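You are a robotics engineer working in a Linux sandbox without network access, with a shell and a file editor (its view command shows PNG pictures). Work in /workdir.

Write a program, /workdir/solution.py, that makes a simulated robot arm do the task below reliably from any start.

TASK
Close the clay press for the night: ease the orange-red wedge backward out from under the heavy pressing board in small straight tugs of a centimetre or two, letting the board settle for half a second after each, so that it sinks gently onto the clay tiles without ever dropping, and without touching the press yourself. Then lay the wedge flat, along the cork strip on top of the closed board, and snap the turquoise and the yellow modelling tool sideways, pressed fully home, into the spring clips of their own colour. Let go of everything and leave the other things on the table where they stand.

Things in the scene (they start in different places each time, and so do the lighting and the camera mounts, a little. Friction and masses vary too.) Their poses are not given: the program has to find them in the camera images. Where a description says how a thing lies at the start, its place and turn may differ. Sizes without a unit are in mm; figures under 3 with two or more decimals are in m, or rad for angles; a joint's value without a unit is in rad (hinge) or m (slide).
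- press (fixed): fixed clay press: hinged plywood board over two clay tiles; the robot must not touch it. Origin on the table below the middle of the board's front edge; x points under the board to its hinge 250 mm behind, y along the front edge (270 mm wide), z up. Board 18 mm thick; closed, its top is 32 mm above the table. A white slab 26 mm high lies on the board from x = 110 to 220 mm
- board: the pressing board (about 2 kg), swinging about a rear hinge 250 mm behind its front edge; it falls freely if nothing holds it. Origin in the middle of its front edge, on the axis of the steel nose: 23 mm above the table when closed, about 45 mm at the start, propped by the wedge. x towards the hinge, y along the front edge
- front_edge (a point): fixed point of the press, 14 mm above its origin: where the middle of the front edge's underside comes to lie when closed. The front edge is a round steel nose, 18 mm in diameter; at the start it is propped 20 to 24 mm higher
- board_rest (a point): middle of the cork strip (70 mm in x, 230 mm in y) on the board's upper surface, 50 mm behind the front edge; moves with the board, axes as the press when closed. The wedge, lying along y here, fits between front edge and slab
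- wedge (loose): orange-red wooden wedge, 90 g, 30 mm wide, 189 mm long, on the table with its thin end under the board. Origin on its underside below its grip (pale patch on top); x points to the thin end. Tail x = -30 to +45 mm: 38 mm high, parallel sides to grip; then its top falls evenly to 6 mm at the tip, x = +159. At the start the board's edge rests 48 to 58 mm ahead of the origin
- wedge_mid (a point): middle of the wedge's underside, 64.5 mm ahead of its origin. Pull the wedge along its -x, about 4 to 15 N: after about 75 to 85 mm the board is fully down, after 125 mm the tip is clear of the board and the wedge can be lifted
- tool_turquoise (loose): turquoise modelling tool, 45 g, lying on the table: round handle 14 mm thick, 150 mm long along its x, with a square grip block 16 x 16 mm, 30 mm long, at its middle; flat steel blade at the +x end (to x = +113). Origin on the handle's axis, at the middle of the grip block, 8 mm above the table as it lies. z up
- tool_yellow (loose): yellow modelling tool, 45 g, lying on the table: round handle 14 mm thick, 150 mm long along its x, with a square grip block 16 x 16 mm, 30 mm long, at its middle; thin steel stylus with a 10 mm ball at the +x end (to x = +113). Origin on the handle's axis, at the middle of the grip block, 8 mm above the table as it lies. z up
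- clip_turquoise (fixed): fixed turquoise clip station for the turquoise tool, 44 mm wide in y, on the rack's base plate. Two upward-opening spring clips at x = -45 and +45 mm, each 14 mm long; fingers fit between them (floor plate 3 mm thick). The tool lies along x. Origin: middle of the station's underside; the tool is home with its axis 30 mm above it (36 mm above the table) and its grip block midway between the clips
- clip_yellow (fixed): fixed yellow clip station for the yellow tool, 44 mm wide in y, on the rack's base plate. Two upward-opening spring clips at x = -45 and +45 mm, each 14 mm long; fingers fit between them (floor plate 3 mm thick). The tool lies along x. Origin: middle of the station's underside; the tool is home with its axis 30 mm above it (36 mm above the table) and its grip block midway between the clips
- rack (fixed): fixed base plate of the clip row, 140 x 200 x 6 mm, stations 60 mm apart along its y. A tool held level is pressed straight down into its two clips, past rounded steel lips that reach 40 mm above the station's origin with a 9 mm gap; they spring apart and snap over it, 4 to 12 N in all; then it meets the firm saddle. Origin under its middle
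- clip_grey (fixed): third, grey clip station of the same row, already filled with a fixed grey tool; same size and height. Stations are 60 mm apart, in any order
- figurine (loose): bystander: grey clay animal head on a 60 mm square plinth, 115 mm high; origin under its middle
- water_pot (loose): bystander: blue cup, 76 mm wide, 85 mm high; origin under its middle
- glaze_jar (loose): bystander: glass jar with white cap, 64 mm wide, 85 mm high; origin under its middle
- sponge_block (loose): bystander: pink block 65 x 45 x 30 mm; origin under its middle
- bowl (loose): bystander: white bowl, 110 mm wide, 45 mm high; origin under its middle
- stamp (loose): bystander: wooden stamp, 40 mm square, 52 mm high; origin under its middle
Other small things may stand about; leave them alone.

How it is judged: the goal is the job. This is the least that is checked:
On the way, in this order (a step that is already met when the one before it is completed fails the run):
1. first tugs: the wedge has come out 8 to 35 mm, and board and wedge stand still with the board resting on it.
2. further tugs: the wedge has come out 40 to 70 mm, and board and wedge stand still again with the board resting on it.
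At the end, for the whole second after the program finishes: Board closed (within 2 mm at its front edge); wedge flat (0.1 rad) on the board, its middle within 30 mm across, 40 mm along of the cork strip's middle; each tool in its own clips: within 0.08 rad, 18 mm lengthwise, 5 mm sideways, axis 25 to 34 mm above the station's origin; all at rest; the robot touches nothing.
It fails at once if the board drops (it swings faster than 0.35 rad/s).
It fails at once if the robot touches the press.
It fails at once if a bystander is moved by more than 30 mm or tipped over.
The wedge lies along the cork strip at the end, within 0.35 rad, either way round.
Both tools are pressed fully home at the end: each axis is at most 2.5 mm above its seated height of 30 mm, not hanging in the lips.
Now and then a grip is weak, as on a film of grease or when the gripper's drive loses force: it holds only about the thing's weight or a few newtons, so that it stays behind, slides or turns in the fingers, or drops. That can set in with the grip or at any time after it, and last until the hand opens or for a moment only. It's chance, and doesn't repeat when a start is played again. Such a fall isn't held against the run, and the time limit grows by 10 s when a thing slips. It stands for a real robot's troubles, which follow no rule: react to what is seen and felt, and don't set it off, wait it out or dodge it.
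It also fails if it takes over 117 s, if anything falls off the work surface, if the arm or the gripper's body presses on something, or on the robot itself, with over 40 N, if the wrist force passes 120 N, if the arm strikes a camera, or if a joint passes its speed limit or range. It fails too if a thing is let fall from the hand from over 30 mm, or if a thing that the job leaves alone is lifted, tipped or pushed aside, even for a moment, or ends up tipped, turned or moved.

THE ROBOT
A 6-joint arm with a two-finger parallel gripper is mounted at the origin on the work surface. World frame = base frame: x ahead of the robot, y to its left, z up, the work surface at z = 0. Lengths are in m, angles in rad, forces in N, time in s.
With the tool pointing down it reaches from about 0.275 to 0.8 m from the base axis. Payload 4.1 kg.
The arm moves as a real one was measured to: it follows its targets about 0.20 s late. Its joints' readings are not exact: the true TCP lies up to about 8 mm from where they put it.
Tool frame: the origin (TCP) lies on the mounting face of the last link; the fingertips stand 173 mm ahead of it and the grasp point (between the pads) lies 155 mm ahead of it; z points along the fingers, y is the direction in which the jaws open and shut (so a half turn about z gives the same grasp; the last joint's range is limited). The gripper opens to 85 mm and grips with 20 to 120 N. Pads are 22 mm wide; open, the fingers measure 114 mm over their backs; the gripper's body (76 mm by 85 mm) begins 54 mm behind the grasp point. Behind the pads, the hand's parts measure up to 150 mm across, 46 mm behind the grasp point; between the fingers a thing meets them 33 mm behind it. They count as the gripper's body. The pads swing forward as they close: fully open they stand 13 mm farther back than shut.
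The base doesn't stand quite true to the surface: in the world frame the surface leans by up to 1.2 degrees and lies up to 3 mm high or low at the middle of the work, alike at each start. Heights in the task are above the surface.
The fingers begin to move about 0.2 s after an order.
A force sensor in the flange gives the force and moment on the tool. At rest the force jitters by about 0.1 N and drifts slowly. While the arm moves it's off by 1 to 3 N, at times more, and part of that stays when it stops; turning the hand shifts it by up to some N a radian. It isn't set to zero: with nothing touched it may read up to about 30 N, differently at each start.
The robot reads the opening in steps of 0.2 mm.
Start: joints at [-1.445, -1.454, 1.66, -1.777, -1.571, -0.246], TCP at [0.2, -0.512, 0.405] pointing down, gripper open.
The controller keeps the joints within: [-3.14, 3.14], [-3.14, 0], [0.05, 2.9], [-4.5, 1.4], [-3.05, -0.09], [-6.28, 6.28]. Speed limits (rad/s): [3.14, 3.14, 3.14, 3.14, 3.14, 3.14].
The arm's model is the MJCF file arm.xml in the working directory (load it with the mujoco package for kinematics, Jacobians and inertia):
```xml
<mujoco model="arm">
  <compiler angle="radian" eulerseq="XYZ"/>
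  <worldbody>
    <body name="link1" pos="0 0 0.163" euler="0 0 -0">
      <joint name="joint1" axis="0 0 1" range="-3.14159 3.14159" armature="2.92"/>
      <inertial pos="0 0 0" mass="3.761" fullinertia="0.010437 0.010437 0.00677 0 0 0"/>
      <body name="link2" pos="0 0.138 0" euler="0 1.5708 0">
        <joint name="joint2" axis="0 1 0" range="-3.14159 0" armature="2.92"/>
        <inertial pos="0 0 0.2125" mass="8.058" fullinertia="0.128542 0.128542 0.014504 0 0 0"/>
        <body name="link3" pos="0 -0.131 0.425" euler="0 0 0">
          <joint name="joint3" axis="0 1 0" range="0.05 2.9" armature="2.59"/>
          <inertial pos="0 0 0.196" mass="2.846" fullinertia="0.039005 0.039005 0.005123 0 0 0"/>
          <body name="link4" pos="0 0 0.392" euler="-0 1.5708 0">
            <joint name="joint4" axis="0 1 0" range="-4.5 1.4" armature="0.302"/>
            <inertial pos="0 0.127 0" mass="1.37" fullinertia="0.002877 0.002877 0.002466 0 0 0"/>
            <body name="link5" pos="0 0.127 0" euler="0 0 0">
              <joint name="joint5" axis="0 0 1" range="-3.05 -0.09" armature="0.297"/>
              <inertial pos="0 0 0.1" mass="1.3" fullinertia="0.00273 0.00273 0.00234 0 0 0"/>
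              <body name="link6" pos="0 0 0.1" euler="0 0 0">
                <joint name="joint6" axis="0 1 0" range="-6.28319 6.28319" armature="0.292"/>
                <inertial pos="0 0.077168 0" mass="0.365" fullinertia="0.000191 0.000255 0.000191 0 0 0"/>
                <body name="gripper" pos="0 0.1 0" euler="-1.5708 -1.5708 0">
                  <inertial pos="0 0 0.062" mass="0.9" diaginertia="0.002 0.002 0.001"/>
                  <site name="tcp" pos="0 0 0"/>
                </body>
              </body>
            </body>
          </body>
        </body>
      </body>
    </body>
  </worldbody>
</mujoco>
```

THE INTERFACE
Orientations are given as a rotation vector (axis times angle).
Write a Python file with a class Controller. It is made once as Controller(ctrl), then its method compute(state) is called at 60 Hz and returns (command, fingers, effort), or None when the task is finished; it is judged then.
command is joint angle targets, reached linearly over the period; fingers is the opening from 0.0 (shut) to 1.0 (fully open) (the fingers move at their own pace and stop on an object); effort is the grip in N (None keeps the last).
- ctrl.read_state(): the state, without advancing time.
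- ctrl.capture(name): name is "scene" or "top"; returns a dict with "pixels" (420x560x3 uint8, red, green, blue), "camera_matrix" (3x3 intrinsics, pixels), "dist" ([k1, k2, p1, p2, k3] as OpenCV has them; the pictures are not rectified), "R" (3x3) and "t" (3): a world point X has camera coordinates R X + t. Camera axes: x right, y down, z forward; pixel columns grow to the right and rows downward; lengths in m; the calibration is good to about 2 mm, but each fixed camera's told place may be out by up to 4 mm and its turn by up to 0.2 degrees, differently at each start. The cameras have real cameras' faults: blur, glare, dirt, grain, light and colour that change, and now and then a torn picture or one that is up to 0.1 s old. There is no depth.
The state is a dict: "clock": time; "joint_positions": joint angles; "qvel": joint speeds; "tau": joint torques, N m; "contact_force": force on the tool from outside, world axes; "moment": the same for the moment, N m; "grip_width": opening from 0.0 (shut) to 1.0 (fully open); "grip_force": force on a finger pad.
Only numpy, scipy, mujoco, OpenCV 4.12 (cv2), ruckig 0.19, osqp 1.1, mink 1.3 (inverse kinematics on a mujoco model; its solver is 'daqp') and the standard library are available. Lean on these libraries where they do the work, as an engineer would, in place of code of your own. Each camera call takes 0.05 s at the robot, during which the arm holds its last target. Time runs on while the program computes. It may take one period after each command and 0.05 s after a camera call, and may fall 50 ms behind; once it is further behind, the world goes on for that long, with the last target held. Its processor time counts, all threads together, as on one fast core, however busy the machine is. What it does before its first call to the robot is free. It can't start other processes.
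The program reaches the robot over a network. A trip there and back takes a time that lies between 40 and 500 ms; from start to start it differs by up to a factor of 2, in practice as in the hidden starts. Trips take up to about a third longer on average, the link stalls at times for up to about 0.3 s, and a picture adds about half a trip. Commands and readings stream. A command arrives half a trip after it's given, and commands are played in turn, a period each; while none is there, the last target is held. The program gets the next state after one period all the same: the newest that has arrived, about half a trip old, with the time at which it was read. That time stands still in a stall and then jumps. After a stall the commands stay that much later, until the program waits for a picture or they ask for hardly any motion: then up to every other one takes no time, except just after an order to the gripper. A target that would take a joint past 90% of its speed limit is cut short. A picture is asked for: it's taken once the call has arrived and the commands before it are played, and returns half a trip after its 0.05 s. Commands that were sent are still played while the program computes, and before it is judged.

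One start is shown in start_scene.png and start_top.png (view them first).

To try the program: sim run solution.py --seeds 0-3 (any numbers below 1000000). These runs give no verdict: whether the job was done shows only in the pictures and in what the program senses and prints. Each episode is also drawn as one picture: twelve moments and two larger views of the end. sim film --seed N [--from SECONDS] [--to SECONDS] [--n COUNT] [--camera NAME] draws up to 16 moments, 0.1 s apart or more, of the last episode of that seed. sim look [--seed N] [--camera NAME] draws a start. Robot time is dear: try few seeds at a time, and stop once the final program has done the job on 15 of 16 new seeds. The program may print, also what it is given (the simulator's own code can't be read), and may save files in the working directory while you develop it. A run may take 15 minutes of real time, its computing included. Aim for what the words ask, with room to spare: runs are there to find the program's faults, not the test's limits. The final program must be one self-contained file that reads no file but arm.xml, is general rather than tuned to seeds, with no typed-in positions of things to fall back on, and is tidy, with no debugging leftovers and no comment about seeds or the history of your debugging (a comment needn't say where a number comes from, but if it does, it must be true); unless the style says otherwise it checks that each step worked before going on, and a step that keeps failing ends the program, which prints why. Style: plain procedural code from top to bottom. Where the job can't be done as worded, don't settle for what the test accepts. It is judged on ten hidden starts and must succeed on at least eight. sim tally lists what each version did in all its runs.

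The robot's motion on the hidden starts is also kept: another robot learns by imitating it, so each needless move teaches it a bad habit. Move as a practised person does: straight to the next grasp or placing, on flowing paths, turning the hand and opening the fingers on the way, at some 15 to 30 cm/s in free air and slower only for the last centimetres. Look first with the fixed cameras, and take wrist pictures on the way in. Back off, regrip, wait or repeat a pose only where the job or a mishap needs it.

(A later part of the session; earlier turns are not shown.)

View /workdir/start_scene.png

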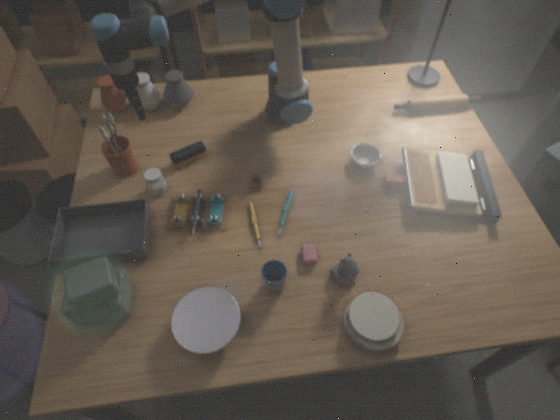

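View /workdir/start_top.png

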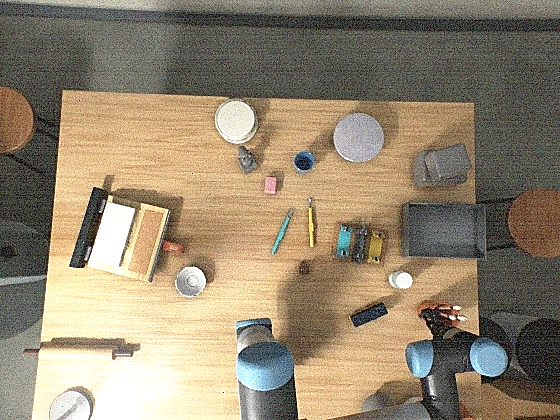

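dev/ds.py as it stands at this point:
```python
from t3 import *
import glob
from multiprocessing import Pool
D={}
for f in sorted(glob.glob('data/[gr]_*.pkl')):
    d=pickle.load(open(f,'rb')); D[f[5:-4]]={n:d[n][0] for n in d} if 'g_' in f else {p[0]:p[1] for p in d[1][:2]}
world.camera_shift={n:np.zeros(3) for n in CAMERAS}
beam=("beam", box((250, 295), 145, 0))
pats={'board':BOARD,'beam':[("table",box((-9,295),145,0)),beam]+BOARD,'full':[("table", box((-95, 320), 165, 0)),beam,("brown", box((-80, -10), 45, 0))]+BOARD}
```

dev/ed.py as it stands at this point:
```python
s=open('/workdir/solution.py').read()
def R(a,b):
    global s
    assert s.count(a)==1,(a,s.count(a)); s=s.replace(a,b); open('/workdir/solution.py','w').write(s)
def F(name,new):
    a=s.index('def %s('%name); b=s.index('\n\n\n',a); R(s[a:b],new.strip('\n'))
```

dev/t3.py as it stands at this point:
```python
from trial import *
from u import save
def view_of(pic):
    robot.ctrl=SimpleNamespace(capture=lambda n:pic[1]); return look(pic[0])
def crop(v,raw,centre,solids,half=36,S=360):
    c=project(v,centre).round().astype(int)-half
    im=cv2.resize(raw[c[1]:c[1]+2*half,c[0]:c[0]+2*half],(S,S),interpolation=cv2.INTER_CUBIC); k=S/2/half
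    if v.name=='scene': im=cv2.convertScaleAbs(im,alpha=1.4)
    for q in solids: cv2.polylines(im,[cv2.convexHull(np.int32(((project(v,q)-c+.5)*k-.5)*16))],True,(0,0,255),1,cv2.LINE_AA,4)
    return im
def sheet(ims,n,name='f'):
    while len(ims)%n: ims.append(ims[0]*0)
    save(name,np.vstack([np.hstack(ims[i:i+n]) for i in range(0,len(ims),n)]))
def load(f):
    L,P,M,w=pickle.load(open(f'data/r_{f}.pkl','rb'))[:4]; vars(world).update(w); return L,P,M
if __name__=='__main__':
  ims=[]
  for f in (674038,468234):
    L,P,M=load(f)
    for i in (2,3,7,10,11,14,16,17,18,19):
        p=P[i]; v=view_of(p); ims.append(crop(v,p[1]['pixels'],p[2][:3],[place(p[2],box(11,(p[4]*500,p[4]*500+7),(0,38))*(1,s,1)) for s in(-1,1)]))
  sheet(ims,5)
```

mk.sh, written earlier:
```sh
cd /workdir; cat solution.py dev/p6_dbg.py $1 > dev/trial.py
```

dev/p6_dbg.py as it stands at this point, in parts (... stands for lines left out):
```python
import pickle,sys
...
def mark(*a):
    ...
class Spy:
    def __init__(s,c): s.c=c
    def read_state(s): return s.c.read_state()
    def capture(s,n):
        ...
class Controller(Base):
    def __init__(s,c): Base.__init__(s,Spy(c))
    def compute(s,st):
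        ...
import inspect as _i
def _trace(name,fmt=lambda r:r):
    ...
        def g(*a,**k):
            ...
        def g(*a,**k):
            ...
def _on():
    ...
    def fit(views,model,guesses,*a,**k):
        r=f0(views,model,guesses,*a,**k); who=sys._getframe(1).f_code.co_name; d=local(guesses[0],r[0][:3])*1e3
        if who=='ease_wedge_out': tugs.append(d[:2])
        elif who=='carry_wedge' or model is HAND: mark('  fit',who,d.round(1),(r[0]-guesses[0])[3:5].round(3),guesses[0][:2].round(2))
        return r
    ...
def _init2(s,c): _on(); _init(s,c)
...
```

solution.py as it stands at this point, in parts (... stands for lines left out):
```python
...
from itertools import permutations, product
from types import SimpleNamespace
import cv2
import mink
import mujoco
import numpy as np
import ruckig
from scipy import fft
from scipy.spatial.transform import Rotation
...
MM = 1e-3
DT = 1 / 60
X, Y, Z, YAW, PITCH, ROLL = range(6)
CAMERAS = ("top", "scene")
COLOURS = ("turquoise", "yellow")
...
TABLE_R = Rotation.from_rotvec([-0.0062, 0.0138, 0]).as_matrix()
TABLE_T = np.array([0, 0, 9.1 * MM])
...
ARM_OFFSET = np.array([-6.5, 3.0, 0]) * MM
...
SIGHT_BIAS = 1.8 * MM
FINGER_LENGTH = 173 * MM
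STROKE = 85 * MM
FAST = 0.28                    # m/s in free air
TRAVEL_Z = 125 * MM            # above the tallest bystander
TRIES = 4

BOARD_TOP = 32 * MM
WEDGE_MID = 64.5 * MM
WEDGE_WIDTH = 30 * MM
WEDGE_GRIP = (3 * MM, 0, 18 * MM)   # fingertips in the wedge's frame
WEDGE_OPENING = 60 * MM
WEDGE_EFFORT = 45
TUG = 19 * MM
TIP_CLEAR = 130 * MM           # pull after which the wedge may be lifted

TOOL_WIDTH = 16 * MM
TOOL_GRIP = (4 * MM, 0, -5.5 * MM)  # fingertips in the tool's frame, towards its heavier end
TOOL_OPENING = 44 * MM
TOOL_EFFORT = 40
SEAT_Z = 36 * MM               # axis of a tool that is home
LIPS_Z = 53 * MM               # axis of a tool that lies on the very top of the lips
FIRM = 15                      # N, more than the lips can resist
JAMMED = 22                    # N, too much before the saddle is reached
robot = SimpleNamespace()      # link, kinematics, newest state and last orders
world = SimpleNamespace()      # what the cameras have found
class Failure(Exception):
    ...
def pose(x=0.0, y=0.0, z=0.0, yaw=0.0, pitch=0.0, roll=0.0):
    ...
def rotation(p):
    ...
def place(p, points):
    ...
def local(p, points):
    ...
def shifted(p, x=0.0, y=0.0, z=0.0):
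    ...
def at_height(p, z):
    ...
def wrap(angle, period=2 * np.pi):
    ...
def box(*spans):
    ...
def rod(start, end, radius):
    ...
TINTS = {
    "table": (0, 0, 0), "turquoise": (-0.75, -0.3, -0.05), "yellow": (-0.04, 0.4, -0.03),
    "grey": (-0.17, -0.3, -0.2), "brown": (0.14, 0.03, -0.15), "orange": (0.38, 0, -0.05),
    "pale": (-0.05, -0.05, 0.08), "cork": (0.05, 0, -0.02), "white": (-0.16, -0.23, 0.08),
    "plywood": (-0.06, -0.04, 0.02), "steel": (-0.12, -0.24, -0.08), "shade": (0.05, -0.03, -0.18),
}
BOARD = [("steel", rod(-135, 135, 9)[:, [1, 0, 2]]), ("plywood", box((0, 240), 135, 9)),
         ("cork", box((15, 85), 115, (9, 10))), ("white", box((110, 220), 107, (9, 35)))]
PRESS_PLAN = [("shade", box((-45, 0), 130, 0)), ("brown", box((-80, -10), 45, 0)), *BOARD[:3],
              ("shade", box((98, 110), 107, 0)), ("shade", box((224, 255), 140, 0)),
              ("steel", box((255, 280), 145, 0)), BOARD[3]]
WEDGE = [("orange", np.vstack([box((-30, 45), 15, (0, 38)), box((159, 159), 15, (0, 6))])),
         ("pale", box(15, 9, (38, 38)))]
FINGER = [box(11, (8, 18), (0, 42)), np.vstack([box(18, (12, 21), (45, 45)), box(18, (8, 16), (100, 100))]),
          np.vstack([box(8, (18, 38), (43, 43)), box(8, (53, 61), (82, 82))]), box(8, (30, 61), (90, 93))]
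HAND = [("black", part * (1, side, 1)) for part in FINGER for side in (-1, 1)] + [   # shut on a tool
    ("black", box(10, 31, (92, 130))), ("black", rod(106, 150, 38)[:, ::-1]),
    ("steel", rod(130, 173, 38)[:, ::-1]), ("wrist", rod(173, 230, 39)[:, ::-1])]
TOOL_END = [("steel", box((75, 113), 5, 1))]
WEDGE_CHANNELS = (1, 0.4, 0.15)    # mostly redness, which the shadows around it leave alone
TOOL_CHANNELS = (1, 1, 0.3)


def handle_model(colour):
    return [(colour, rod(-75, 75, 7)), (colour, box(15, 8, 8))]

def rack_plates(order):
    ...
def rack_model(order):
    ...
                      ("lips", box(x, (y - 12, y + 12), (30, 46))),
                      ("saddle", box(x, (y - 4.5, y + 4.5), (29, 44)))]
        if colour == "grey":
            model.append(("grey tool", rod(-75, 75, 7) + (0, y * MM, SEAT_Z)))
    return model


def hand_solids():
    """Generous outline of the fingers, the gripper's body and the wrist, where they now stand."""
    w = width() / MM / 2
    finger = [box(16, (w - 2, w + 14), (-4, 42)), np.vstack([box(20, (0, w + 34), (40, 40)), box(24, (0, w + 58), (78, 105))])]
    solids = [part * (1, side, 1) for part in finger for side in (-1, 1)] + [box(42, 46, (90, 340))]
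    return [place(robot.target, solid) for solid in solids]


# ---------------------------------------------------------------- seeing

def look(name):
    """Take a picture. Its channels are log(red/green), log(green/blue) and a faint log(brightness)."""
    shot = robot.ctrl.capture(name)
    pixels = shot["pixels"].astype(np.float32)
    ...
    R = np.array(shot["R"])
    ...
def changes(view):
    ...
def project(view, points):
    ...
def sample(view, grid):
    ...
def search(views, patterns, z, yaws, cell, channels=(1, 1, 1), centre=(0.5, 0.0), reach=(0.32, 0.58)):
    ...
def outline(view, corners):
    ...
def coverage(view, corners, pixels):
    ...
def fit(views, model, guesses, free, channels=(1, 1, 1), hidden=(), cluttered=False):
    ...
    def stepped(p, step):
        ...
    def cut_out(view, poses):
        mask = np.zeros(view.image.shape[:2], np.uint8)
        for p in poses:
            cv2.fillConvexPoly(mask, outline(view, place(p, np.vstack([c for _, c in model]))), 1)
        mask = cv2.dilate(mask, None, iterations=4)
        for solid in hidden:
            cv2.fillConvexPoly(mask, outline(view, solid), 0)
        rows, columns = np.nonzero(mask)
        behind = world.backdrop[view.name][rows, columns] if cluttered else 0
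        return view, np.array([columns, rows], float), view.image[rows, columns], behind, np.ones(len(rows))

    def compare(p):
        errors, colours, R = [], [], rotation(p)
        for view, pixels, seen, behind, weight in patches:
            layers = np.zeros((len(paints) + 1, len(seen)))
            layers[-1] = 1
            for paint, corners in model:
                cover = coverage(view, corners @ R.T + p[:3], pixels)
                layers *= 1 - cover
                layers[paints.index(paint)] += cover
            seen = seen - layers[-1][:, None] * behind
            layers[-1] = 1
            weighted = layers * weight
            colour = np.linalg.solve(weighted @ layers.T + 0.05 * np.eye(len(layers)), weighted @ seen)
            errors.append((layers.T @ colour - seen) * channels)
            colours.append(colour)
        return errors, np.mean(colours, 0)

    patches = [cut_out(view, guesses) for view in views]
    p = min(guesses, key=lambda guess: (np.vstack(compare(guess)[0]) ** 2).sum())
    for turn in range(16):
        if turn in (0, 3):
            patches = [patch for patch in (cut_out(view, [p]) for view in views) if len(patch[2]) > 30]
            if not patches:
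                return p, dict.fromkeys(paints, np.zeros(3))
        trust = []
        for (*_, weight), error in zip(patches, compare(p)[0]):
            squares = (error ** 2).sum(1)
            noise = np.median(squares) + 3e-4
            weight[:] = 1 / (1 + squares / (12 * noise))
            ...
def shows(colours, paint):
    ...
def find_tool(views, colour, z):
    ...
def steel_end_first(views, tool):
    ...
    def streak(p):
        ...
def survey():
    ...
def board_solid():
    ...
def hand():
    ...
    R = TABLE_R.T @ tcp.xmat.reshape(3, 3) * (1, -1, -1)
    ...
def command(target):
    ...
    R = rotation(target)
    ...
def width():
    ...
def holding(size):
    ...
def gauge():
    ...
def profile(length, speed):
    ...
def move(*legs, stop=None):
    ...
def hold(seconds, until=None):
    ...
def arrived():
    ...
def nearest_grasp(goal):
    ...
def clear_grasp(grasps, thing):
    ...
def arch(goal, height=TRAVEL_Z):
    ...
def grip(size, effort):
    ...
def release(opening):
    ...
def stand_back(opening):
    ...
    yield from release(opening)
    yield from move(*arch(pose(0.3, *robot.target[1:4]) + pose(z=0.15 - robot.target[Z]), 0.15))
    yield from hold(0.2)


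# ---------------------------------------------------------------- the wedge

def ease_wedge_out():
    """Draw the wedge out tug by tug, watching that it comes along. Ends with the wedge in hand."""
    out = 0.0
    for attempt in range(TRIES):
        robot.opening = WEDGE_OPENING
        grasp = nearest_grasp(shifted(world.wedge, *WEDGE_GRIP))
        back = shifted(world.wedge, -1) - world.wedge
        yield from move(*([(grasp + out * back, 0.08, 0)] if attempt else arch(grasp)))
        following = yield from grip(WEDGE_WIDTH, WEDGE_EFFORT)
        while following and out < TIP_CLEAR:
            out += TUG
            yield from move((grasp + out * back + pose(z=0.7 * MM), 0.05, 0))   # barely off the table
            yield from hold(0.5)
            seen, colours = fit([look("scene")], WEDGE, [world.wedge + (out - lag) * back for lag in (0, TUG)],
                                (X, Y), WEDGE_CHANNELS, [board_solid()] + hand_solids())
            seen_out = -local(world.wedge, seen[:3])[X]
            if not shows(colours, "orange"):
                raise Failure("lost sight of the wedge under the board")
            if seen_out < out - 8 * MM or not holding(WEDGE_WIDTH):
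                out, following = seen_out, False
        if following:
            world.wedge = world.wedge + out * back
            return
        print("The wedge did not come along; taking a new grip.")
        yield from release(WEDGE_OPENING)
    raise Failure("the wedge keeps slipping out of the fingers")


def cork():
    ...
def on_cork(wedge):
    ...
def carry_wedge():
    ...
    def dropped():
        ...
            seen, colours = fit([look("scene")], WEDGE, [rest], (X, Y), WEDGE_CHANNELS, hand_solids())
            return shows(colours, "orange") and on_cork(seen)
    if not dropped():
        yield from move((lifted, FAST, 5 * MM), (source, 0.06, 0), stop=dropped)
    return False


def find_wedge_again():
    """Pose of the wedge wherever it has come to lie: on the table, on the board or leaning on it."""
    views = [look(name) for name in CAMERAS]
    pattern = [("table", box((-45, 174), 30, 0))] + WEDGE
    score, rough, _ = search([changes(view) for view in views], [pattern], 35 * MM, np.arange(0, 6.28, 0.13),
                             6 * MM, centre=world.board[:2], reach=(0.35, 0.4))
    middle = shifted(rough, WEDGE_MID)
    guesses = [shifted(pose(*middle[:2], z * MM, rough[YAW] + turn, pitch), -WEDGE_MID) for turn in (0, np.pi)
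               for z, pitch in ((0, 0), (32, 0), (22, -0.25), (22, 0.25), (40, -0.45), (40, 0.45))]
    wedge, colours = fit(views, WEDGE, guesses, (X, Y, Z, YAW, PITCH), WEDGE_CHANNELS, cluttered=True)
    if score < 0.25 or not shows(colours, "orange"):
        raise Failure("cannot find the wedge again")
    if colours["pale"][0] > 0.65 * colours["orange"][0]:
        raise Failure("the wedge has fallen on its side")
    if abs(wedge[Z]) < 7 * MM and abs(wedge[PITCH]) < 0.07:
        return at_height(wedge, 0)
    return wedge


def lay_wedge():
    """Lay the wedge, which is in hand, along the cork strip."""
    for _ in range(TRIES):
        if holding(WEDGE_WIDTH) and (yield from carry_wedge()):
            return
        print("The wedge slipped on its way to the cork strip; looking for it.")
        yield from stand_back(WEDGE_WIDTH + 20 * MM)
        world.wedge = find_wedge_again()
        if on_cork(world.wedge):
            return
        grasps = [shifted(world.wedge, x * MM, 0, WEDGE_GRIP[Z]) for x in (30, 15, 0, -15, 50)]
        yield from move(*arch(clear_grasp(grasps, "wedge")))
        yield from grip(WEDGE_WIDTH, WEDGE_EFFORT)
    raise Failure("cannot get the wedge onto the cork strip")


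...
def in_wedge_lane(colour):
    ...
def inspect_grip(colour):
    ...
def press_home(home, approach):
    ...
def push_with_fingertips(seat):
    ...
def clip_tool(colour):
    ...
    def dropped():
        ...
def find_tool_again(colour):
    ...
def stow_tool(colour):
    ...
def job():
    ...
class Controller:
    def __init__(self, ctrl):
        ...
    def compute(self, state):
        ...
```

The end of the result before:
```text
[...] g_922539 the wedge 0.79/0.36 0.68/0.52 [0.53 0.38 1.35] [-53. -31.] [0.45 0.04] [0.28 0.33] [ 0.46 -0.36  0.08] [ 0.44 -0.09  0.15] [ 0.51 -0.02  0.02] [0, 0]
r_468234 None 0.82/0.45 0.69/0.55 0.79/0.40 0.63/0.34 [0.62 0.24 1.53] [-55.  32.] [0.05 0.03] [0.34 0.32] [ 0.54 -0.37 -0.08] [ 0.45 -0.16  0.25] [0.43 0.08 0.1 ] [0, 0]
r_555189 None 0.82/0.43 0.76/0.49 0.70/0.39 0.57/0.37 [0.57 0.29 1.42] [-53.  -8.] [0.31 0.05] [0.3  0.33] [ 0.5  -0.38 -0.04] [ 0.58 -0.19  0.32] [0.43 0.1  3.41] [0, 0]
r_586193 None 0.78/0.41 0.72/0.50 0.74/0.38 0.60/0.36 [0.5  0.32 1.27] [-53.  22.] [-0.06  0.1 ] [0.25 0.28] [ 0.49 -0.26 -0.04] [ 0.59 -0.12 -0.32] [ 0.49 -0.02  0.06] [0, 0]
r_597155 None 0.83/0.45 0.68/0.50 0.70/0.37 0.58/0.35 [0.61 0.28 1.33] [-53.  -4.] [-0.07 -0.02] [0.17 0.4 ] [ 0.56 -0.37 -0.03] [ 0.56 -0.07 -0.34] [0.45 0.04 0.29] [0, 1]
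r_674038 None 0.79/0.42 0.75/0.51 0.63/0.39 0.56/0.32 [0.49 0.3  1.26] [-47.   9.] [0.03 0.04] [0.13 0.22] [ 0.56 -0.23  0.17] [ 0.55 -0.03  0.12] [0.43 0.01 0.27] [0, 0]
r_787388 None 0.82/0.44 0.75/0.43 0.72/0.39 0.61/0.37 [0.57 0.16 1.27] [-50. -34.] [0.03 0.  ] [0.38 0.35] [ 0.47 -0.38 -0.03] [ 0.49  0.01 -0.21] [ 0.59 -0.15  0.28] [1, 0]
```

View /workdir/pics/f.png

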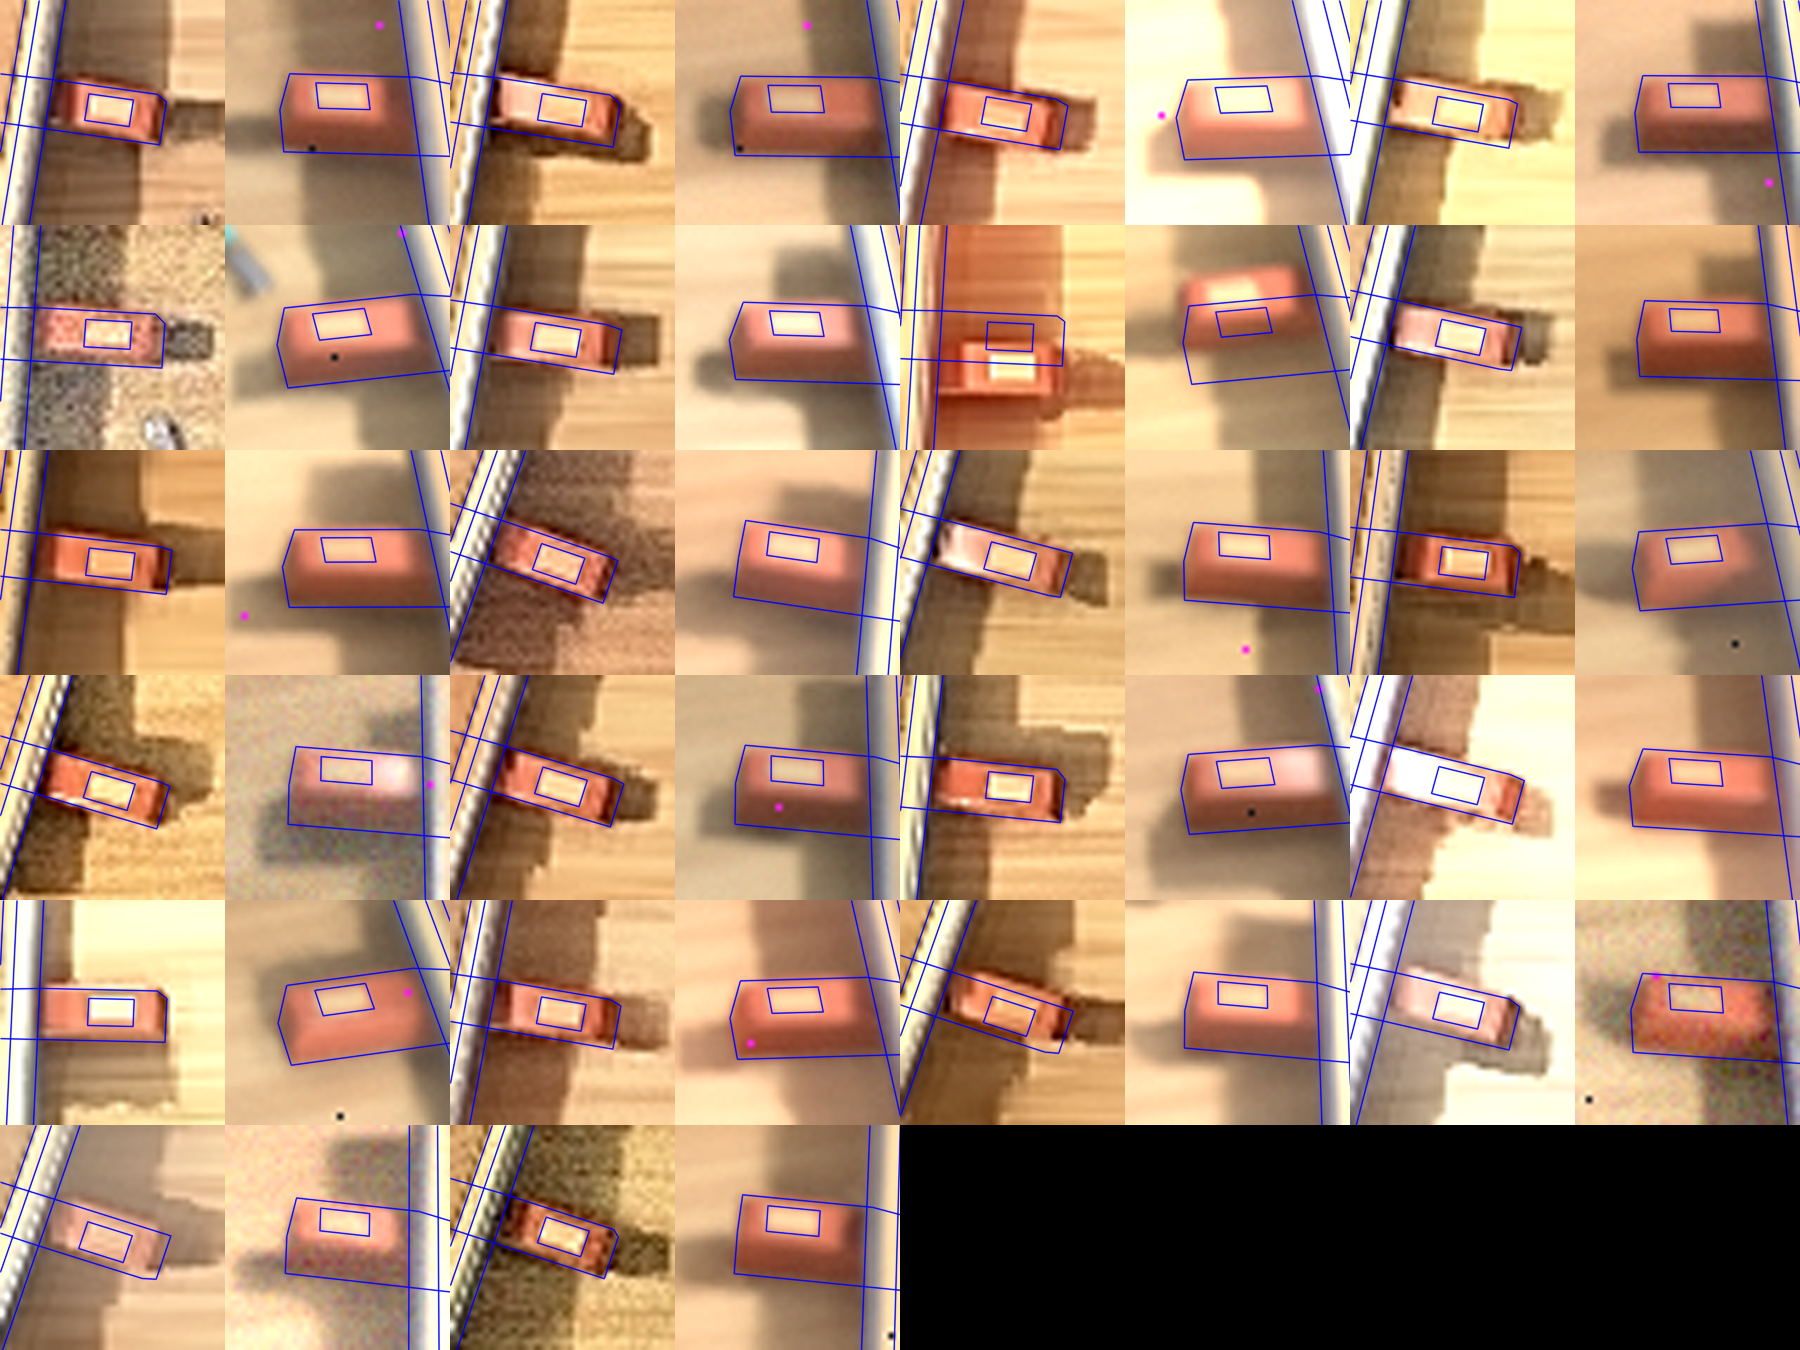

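```bash
cd /workdir; cat > dev/t11.py <<'E'
from ds import *
import trial
W2=[WEDGE[0],("top",box((-30,45),15,(38,38))),WEDGE[1]]
def one(k):
    robot.ctrl=SimpleNamespace(capture=lambda n:D[k][n]); survey(); V=[look(n) for n in CAMERAS]
    press=at_height(world.board,0); ref=local(press,world.wedge[:3])+(np.array([-.002,.021,0]) if '554790' in k else 0)
    front = np.array([[(x, y, 22) for x in (-78,-74,-70, -38, -32)] for y in range(-160, 161, 4)]) * MM
    rs=[]
    for v in V:
        r=np.convolve(sample(v,place(press,front))[...,0].mean(1),np.ones(7)/7,'same'); rs.append(r[11:-11]-np.maximum(r[:-22],r[22:]))
    ys=[front[11+r.argmax(),0,1] for r in rs+[sum(rs)]]; tail=shifted(press,-.053,ys[2]); o=[(np.array(ys)-ref[1])*1e3]
    for m,ch,vs in[(WEDGE,WEDGE_CHANNELS,V[1:]),(W2,WEDGE_CHANNELS,V),(W2,(1,.4,.7),V),(W2,(1,.4,.7),V[1:]),(W2,(1,.4,.7),V[:1])]:
        o.append((local(press,fit(vs,m,[tail],(X,Y),ch,[board_solid()])[0][:3])-ref)[:2]*1e3)
    st=[]
    for c in COLOURS:
        t=fit(V,handle_model(c),[find_tool(V,c,.008)[1]],(X,Y,YAW),TOOL_CHANNELS)[0]
        for p in(t,t+pose(yaw=np.pi)):
            g=np.array([[(x,y,0) for x in range(88,113,3)] for y in range(-14,15,2)])*MM; s=[]
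            for v in V:
                q=(sample(v,place(p,g))@(1,1,.5)).mean(1); s.append((np.minimum(q[:-10],q[10:])-q[5:-5]).max())
            st.append(np.round(s,2).tolist())
    return k,[x.round().astype(int).tolist() for x in o],st[1:]
for r in Pool(4).map(one,D): print(*r)
E
OMP_NUM_THREADS=1 python dev/t11.py
```

```text
g_385187 [[1, -7, -3], [0, 0], [0, 0], [0, 0], [0, 0], [0, -1]] [[-0.0, 0.01], [0.23, 0.18], [-0.0, -0.0]]
g_410028 [[9, -3, 1], [0, 0], [0, 0], [0, -1], [0, -1], [0, 0]] [[0.0, 0.01], [0.04, 0.19], [0.0, 0.0]]
g_429886 [[-3, -7, -3], [0, 0], [1, 0], [1, 0], [0, 0], [2, 2]] [[0.0, -0.0], [0.07, 0.07], [-0.0, -0.0]]
g_482965 [[-11, -3, -7], [0, 0], [0, 0], [0, -1], [0, -1], [-2, -5]] [[-0.0, 0.02], [0.05, 0.21], [-0.0, -0.0]]
g_500836 [[-3, -3, -3], [0, 1], [0, -1], [0, -1], [-1, -1], [0, -2]] [[0.0, 0.01], [0.15, 0.16], [0.0, -0.0]]
g_508723 [[-7, -7, -7], [0, 0], [0, 0], [0, 0], [0, 0], [0, -2]] [[-0.0, 0.01], [0.22, 0.17], [-0.0, -0.0]]
g_554790 [[11, -1, -1], [1, 1], [1, 0], [1, 0], [1, 0], [1, 0]] [[0.01, 0.0], [0.02, 0.2], [-0.0, -0.0]]
g_613139 [[-5, -5, -5], [0, 0], [1, 0], [1, 0], [0, 0], [2, -1]] [[-0.0, 0.01], [0.02, 0.23], [-0.03, -0.0]]
g_624152 [[-9, -5, -5], [1, 1], [1, 0], [0, -1], [1, 0], [0, -2]] [[0.0, 0.01], [0.07, 0.21], [-0.01, -0.0]]
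g_661882 [[8, 0, 0], [0, 0], [1, 0], [1, -1], [0, -1], [1, -1]] [[-0.0, 0.01], [0.05, 0.2], [-0.0, -0.0]]
g_679395 [[-6, -6, -6], [0, 0], [1, 0], [1, 0], [0, 0], [3, 0]] [[0.0, 0.01], [0.1, 0.22], [-0.0, -0.0]]
g_685691 [[1, -3, -3], [1, 1], [0, -1], [0, -1], [0, 0], [-1, -2]] [[0.01, 0.0], [0.14, 0.15], [0.0, 0.0]]
g_702671 [[-3, 1, -3], [1, 2], [0, -1], [0, -1], [2, 2], [-1, -2]] [[-0.01, 0.01], [-0.03, 0.23], [0.01, -0.01]]
g_741742 [[-3, -3, -3], [0, 0], [0, 0], [0, -1], [0, -1], [0, -1]] [[-0.0, 0.01], [0.2, 0.17], [0.0, 0.0]]
g_780433 [[4, -8, -4], [0, 0], [1, 1], [1, 0], [2, 1], [0, 0]] [[0.0, 0.01], [0.1, 0.23], [-0.0, 0.0]]
g_922539 [[11, -5, -1], [0, 0], [1, 0], [1, 0], [0, 0], [2, 1]] [[-0.01, 0.0], [0.1, 0.15], [-0.01, -0.01]]
r_468234 [[12, -4, -4], [0, 0], [0, 0], [0, 0], [0, -1], [0, 2]] [[-0.01, 0.01], [0.0, 0.16], [-0.0, 0.0]]
r_555189 [[-4, -8, -4], [0, 0], [1, 0], [1, 0], [0, 0], [3, -1]] [[0.01, 0.0], [0.14, 0.1], [0.0, -0.0]]
r_586193 [[-10, -2, -2], [0, 0], [0, -2], [0, -3], [0, -2], [0, -8]] [[-0.01, 0.01], [0.13, 0.14], [-0.01, -0.0]]
r_597155 [[4, -4, -4], [0, 0], [0, 0], [1, -1], [0, 0], [2, -2]] [[-0.0, 0.03], [-0.0, 0.13], [0.0, 0.02]]
r_674038 [[-5, -1, -5], [0, 1], [0, -1], [0, -2], [0, -1], [0, -4]] [[-0.0, 0.01], [0.15, 0.1], [0.0, -0.0]]
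r_787388 [[-2, -6, -6], [0, 0], [0, 0], [0, 0], [0, 0], [1, -1]] [[0.01, 0.01], [0.21, 0.13], [0.01, 0.0]]
```

```bash
cd /workdir/dev; python - <<'E'
from ed import R,F
R("[[(x, y, 34) for x in (-76, -72, -36, -30, -24)] for y in range(-152, 153, 4)]","[[(x, y, 22) for x in (-78, -74, -70, -38, -32)] for y in range(-160, 161, 4)]")
R("np.ones(5) / 5","np.ones(7) / 7")
R("redness[8:-8] - np.maximum(redness[:-16], redness[16:])","redness[11:-11] - np.maximum(redness[:-22], redness[22:])")
R("front[8 + ridge","front[11 + ridge"); R("tail).max() > 13 * MM","tail).max() > 16 * MM")
R('''         ("pale", box(15, 9, (38, 38)))]''','''         ("wedge top", box((-30, 45), 15, (38, 38))), ("pale", box(15, 9, (38, 38)))]''')
R('''"shade": (0.05, -0.03, -0.18),''','''"shade": (0.05, -0.03, -0.18),\n    "wedge top": (0.3, -0.03, -0.03),''')
R("""        grid = np.array([[(x, y, 0) for x in range(84, 112, 3)] for y in (-13, 0, 13)]) * MM
        right, middle, left = sum(sample(view, place(p, grid))[..., :2].sum((1, 2)) for view in views)
        return min(left, right) - middle
""","""        grid = np.array([[(x, y, 0) for x in range(88, 113, 3)] for y in range(-14, 15, 2)]) * MM
        sections = [(sample(view, place(p, grid)) @ (1, 1, 0.5)).mean(1) for view in views]
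        return sum((np.minimum(s[:-10], s[10:]) - s[5:-5]).max() for s in sections)
""")
R("""    if score < 0.4:
        return "the press\"""","""    if score < 0.45:
        return "the press\"""")
R("""            seen_out = -local(world.wedge, seen[:3])[X]
            if not shows(colours, "orange"):
                raise Failure("lost sight of the wedge under the board")
            if seen_out < out - 8 * MM or not holding(WEDGE_WIDTH):
                out, following = seen_out, False
""","""            behind = out + local(world.wedge, seen[:3])[X] if shows(colours, "orange") else 0
            if behind > 8 * MM or not holding(WEDGE_WIDTH):
                out, following = max(out - behind, 0), False
""")
E
cat > faults.py <<'E'

import json
FAULTS=json.load(open('dev/faults.json')); CNT={}; ACTIVE=[]
def _stack(g):
    o=[]
    while g is not None and hasattr(g,'gi_frame') and g.gi_frame: o.append(g.gi_frame); g=g.gi_yieldfrom
    return {f.f_code.co_name:f.f_locals for f in o}
B2=Controller
class Controller(B2):
    def compute(s,st):
        r=B2.compute(s,st)
        if r is None: return r
        S=_stack(s.steps); T=robot.target
        if FAULTS and not ACTIVE and FAULTS[0][0] in S and robot.opening==0 and eval(FAULTS[0][1],globals(),{**S[FAULTS[0][0]],'T':T}):
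            f=FAULTS.pop(0); ACTIVE[:]=f[2:]; mark('INJECT',f)
        if ACTIVE:
            ACTIVE[1]-=DT; w=ACTIVE[0]
            if ACTIVE[1]<0 or robot.opening>0: ACTIVE.clear()
            else: return r[0],w/85,r[2]
        return r
E
cd ..; sh dev/mk.sh dev/faults.py
echo '[["ease_wedge_out","out>.05",31,9],["carry_wedge","np.linalg.norm((T-source)[:2])>.06",42,0.4],["clip_tool","T[2]>.1",26,0.4],["press_home","T[2]<.046",17,9]]' > dev/faults.json; sim run dev/trial.py --seeds 100
echo '[["carry_wedge","T[2]>.03",30.2,0.15],["clip_tool","T[2]>.1",15.6,0.15],["press_home","T[2]<.11",26,0.4]]' > dev/faults.json; sim run dev/trial.py --seeds 109
```

```text
seed 100: ran (31.77 s, 0.59 s of it while the program computed)
  peaks (forces smoothed over 0.04 s; joint_speed as a share of its limit): {'wrist_N': 6.97, 'joint_speed': 0.29}
  printed:
    8.89 INJECT ['ease_wedge_out', 'out>.05', 31, 9]
    The wedge did not come along; taking a new grip.
    23.58 ease_wedge_out [[0, 0, 44, -25, -26, -24, -24, -24, -24, -24], [2, -1, 1, -2, 0, -1, -1, -2, 0, -1]]
    25.12   fit carry_wedge [-26.2   0.   -2.8] [ 0.    -0.025] [0.5  0.05]
    26.85 carry_wedge False
    The wedge slipped on its way to the cork strip; looking for it.
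    Giving up: the wedge has fallen on its side.
    log data/r_702671.pkl
seed 100 drawn, picture: /workdir/pics/film_31_100.png
1 run
seed 109: ran (23.91 s, 0.65 s of it while the program computed)
  peaks (forces smoothed over 0.04 s; joint_speed as a share of its limit): {'wrist_N': 6.03, 'joint_speed': 0.29}
  printed:
    17.05 ease_wedge_out [[1, 3, 2, 2, 2, 1, 2], [-1, 0, 1, 1, 1, 1, 1]]
    17.68 INJECT ['carry_wedge', 'T[2]>.03', 30.2, 0.15]
    18.57   fit carry_wedge [-20.7   0.   19.2] [0.    0.017] [0.52 0.19]
    18.57 carry_wedge False
    The wedge slipped on its way to the cork strip; looking for it.
    Giving up: the wedge has fallen on its side.
    log data/r_922539.pkl
seed 109 drawn, picture: /workdir/pics/film_32_109.png
1 run
```

```bash
cd /workdir; cat > dev/t12.py <<'E'
from t3 import *
import trial
ims=[]; f0=fit; last=[]
def ff(*a,**k): r=f0(*a,**k); last[:]=r; return r
trial.fit=ff
for f,idx in((702671,(3,4,5,6)),(922539,(8,9))):
    L,P,M=load(f)
    for i in idx:
        p=P[i]; robot.target=p[2]; robot.state={'grip_width':p[4]/STROKE}; ims.append(crop(view_of(p),p[1]['pixels'],p[2][:3],hand_solids()+[board_solid()],30))
    robot.ctrl=SimpleNamespace(capture=lambda n:P[-2+(n=='scene')][1])
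    try: find_wedge_again()
    except Failure as e: print(e)
    print(last)
    for p in P[-2:]: ims.append(crop(view_of(p),p[1]['pixels'],place(last[0],(.06,0,0)),[place(last[0],q) for _,q in WEDGE],40))
sheet(ims,5)
E
python dev/t12.py
```

View /workdir/pics/f.png

```text
the wedge has fallen on its side
[array([ 0.5091,  0.0444, -0.0129,  7.6581, -0.1197,  0.    ]), {'orange': array([0.3377, 0.2189, 1.5051]), 'wedge top': array([0.4384, 0.2576, 1.4386]), 'pale': array([0.4491, 0.2584, 1.4384])}]
the wedge has fallen on its side
[array([ 0.5203,  0.1775, -0.0071,  7.5281, -0.1742,  0.    ]), {'orange': array([0.292 , 0.1242, 1.5377]), 'wedge top': array([0.2479, 0.2452, 1.535 ]), 'pale': array([0.3961, 0.2078, 1.4896])}]
```

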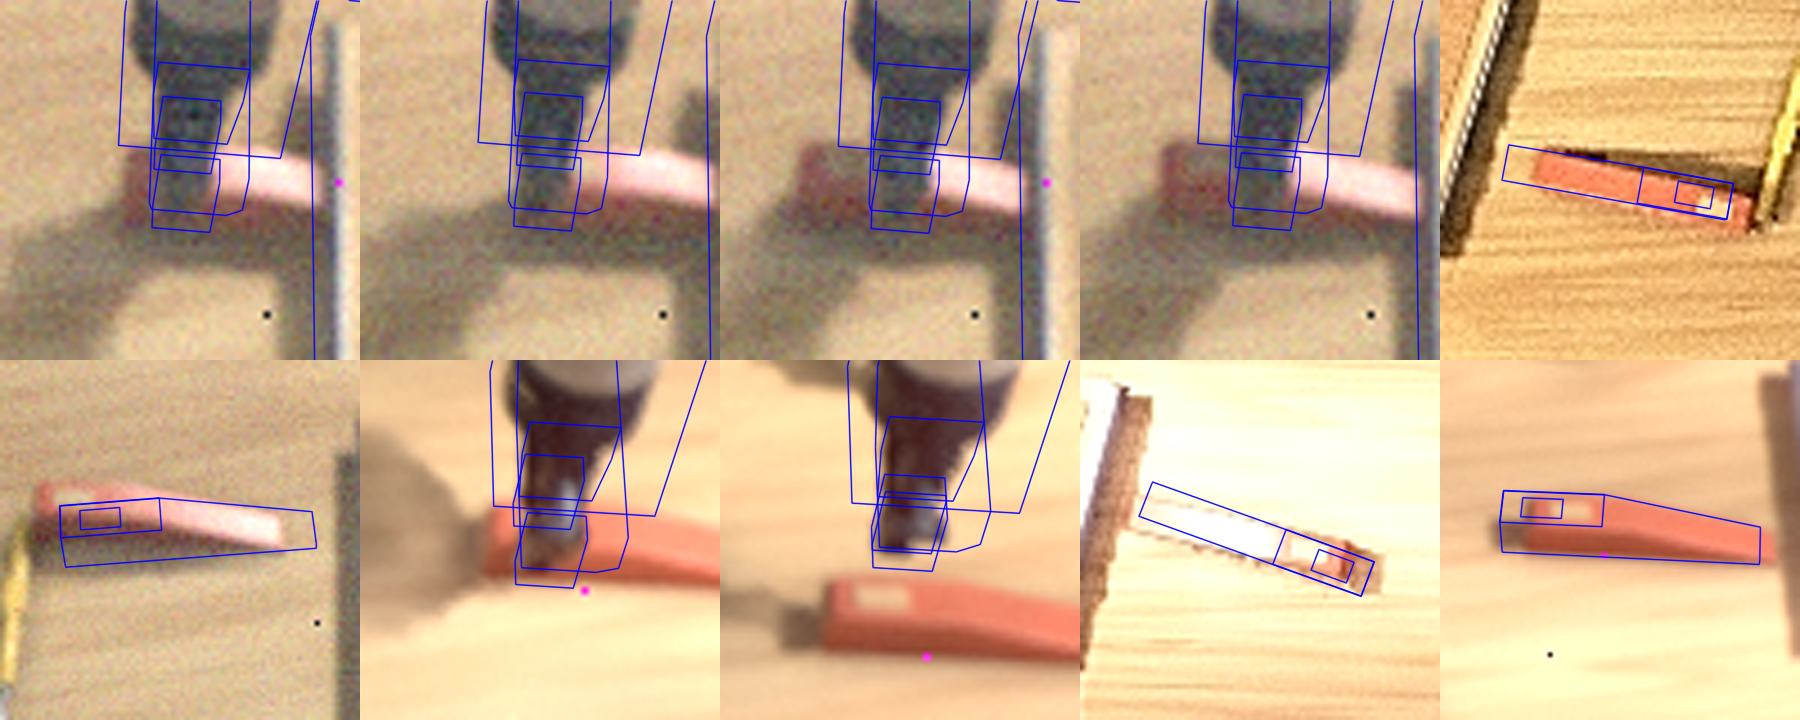

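```bash
cd /workdir; cp data/r_702671.pkl data/r_1.pkl; cp data/r_922539.pkl data/r_2.pkl; cd dev; python - <<'E'
from ed import R,F
R('''         ("wedge top", box((-30, 45), 15, (38, 38))), ("pale"''','''         ("slope", np.vstack([box((45, 45), 15, (38, 38)), box((159, 159), 15, (6, 6))])),
         ("wedge top", box((-30, 45), 15, (38, 38))), ("pale"''')
R('''"wedge top": (0.3, -0.03, -0.03),''','''"wedge top": (0.3, -0.03, -0.03), "slope": (0.3, -0.03, -0.03),''')
R("WEDGE_CHANNELS = (1, 0.4, 0.15)    #","WEDGE_CHANNELS = (1, 0.4, 0.3)     #")
R("""        behind = world.backdrop[view.name][rows, columns] if cluttered else 0
""","""        behind = 0
        if cluttered and len(rows):
            behind = world.backdrop[view.name][rows, columns]
            behind = behind - np.median(behind, 0)
""")
R("weight[:] = 1 / (1 + squares / (12 * noise))","weight[:] = 1 / (1 + squares / ((100 if turn < 3 else 20) * noise))")
F("hand_solids",'''
def hand_solids():
    """Outline of the fingers, the gripper's body and the wrist, where they now stand."""
    w = width() / MM / 2
    finger = [box(14, (w - 2, w + 13), (-3, 42)), box(20, (0, w + 18), (42, 100)),
              np.vstack([box(12, (0, w + 33), (40, 40)), box(12, (0, 70), (78, 105))])]
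    solids = [part * (1, side, 1) for part in finger for side in (-1, 1)] + [rod(100, 340, 43)[:, ::-1]]
    return [place(robot.target, solid) for solid in solids]
''')
R("WEDGE_GRIP = (3 * MM","WEDGE_GRIP = (5 * MM")
R("""            seen, colours = fit([look("scene")], WEDGE, [world.wedge + (out - lag) * back for lag in (0, TUG)],
                                (X, Y), WEDGE_CHANNELS, [board_solid()] + hand_solids())
            behind = out + local(world.wedge, seen[:3])[X] if shows(colours, "orange") else 0
            if behind > 8 * MM or""","""            behind = wedge_lag(world.wedge + out * back)
            if abs(behind) > 8 * MM or""")
R("def ease_wedge_out",'''def wedge_lag(expected):
    """How far the wedge is seen to have stayed behind after a tug."""
    guesses = [shifted(expected, x * MM) for x in range(-12, 25, 6)]
    seen, colours = fit([look("scene")], WEDGE, guesses, (X, Y), WEDGE_CHANNELS, [board_solid()] + hand_solids())
    return min(local(expected, seen[:3])[X], TUG + 5 * MM) if shows(colours, "orange") else 0


def ease_wedge_out''')
F("find_wedge_again",'''
def find_wedge_again():
    """Pose of the wedge wherever it has come to lie: on the table, on the board or leaning on it."""
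    views = [look(name) for name in CAMERAS]
    pattern = [("table", box((-45, 174), 32, 0))] + WEDGE
    score, rough, _ = search([changes(view) for view in views], [pattern], 35 * MM, np.arange(0, 6.28, 0.13),
                             6 * MM, WEDGE_CHANNELS, centre=world.board[:2], reach=(0.35, 0.4))
    middle = shifted(rough, WEDGE_MID)
    guesses = [shifted(pose(*middle[:2], z * MM, rough[YAW] + turn, pitch), x * MM - WEDGE_MID)
               for z, pitch in ((0, 0), (32, 0), (22, -0.25), (22, 0.25), (40, -0.45))
               for turn in (0, np.pi) for x in (-20, 0, 20)]
    wedge, _ = fit(views, WEDGE, guesses, (X, Y, YAW), WEDGE_CHANNELS, cluttered=True)
    wedge, colours = fit(views, WEDGE, [wedge], (X, Y, Z, YAW, PITCH), WEDGE_CHANNELS, cluttered=True)
    if score < 0.2 or not shows(colours, "orange"):
        raise Failure("cannot find the wedge again")
    # Unless it leans, what lies under its centre of mass gives the height better than the pictures do.
    x, y, _ = local(world.board, place(wedge, np.array([(45, 0, 0), (-30, 0, 0), (159, 0, 0)]) * MM)).T
    over_board = (x > 0) & (np.abs(y) < 135 * MM)
    if abs(wedge[PITCH]) < 0.1 or not over_board.any():
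        flat = at_height(wedge, BOARD_TOP if over_board[0] else 0)
        wedge, _ = fit(views, WEDGE, [flat], (X, Y, YAW), WEDGE_CHANNELS, cluttered=True)
    return wedge
''')
R("""        yield from grip(WEDGE_WIDTH, WEDGE_EFFORT)
    raise""","""        yield from grip(WEDGE_WIDTH, WEDGE_EFFORT)
        if width() > WEDGE_WIDTH + 5 * MM:
            yield from stand_back(WEDGE_OPENING)
            raise Failure("the wedge has fallen on its side")
    raise""")
R("""        grasps = [shifted(world.wedge, x""","""        robot.opening = WEDGE_OPENING
        grasps = [shifted(world.wedge, x""")
E
cd ..; sed -i "s/who=='ease_wedge_out': tugs.append(d\[:2\])/who=='wedge_lag': tugs.append(d[:2]-(12,0))/" dev/p6_dbg.py; sh dev/mk.sh
cat > dev/t13.py <<'E'
from t3 import *
import trial,time
f0=fit; last=[]
def ff(*a,**k): r=f0(*a,**k); last[:]=r; return r
trial.fit=ff
for f in (1,2,674038,468234,787388,555189,586193):
    L,P,M=load(f); o=[]; c=[]; ins=[]
    for p in P[2:]:
        robot.target=p[2]; robot.state={'grip_width':p[4]/STROKE}; robot.ctrl=SimpleNamespace(capture=lambda n:p[1])
        if .015<p[2][2]<.02:
            o.append(wedge_lag(shifted(pose(*p[2][:2],0,world.board[3]),-.003))*1e3); c.append(last[1]['orange'][0])
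        if .07<p[2][2]<.08:
            g=[shifted(pose(*p[2][:3],world.board[3],a),-.003,0,-.018) for a in(0,.12,.25,.38)]
            r=f0([look('scene')],WEDGE,g,(X,Z,PITCH),WEDGE_CHANNELS,hand_solids(),cluttered=True); ins+=[(r[0]-g[0])[[1,2,4]].round(3),r[1]['orange'][0].round(2)]
        if abs(p[2][2]-.125)<1e-3:
            col=min(COLOURS,key=lambda c:abs(local(world.seats[c],p[2][:3])[1]-.05)); ins+=[col,(np.array(inspect_grip(col))*1e3).round(1),last[1][col].round(2)]
    print(f,np.round(o),round(min(c),2),*ins)
E
python dev/t13.py; sed -i 's/(702671,/(1,/;s/(922539,/(2,/' dev/t12.py; python dev/t12.py
```

View /workdir/pics/f.png

```text
1 [ -0.   0.  24. -25. -25. -24. -24. -23. -24. -24.] 0.19 [-0.023 -0.002 -0.029] 0.21
2 [1. 2. 1. 1. 1. 0. 1.] 0.3 [-0.022  0.024  0.057] -0.05
674038 [0. 2. 2. 1. 2. 1. 0.] 0.19 [0.001 0.001 0.013] 0.26 yellow [1.  3.3] [0.13 0.56 0.1 ] turquoise [ 1.7 -2.4] [-0.55 -0.48  0.03]
468234 [ 2.  2.  2.  3.  2.  2. -2.] 0.28 [ 0.    -0.003 -0.005] 0.32 yellow [ 4.6 -2.3] [-0.04  0.32  0.02] turquoise [ 4.6 -5.3] [-0.7  -0.31  0.02]
787388 [2. 2. 2. 2. 3. 3. 2.] 0.32 turquoise [ 2.6 -7.9] [-0.61 -0.04  0.09] [ 0.003 -0.007  0.   ] 0.34 yellow [ 3.1 -3. ] [-0.01  0.33  0.09]
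555189 [2. 3. 2. 3. 1. 3. 3.] 0.31 yellow [-0.3 -0.6] [-0.    0.35  0.13] [ 0.003 -0.003 -0.015] 0.35 turquoise [-0.7 -5.8] [-0.63 -0.04  0.06]
586193 [ 0.  2.  2.  1.  1.  0. -0.] 0.23 [0.001 0.004 0.006] 0.34 yellow [0.8 3.2] [0.07 0.54 0.13] turquoise [ 1.1 -4. ] [-0.7  -0.27  0.04]
[array([0.5311, 0.1445, 0.    , 4.4649, 0.    , 0.    ]), {'orange': array([ 0.2569,  0.0812, -0.2225]), 'slope': array([ 0.2433, -0.097 , -0.0436]), 'wedge top': array([ 0.1321, -0.124 ,  0.0714]), 'pale': array([ 0.1669, -0.0963,  0.0184])}]
cannot find the wedge again
[array([0.5873, 0.3014, 0.0144, 4.2324, 0.2038, 0.    ]), {'orange': array([ 0.0597, -0.0138, -0.0286]), 'slope': array([ 0.2356,  0.01  , -0.0947]), 'wedge top': array([ 0.1511, -0.0548, -0.0325]), 'pale': array([ 0.1503, -0.0666, -0.0191])}]
```

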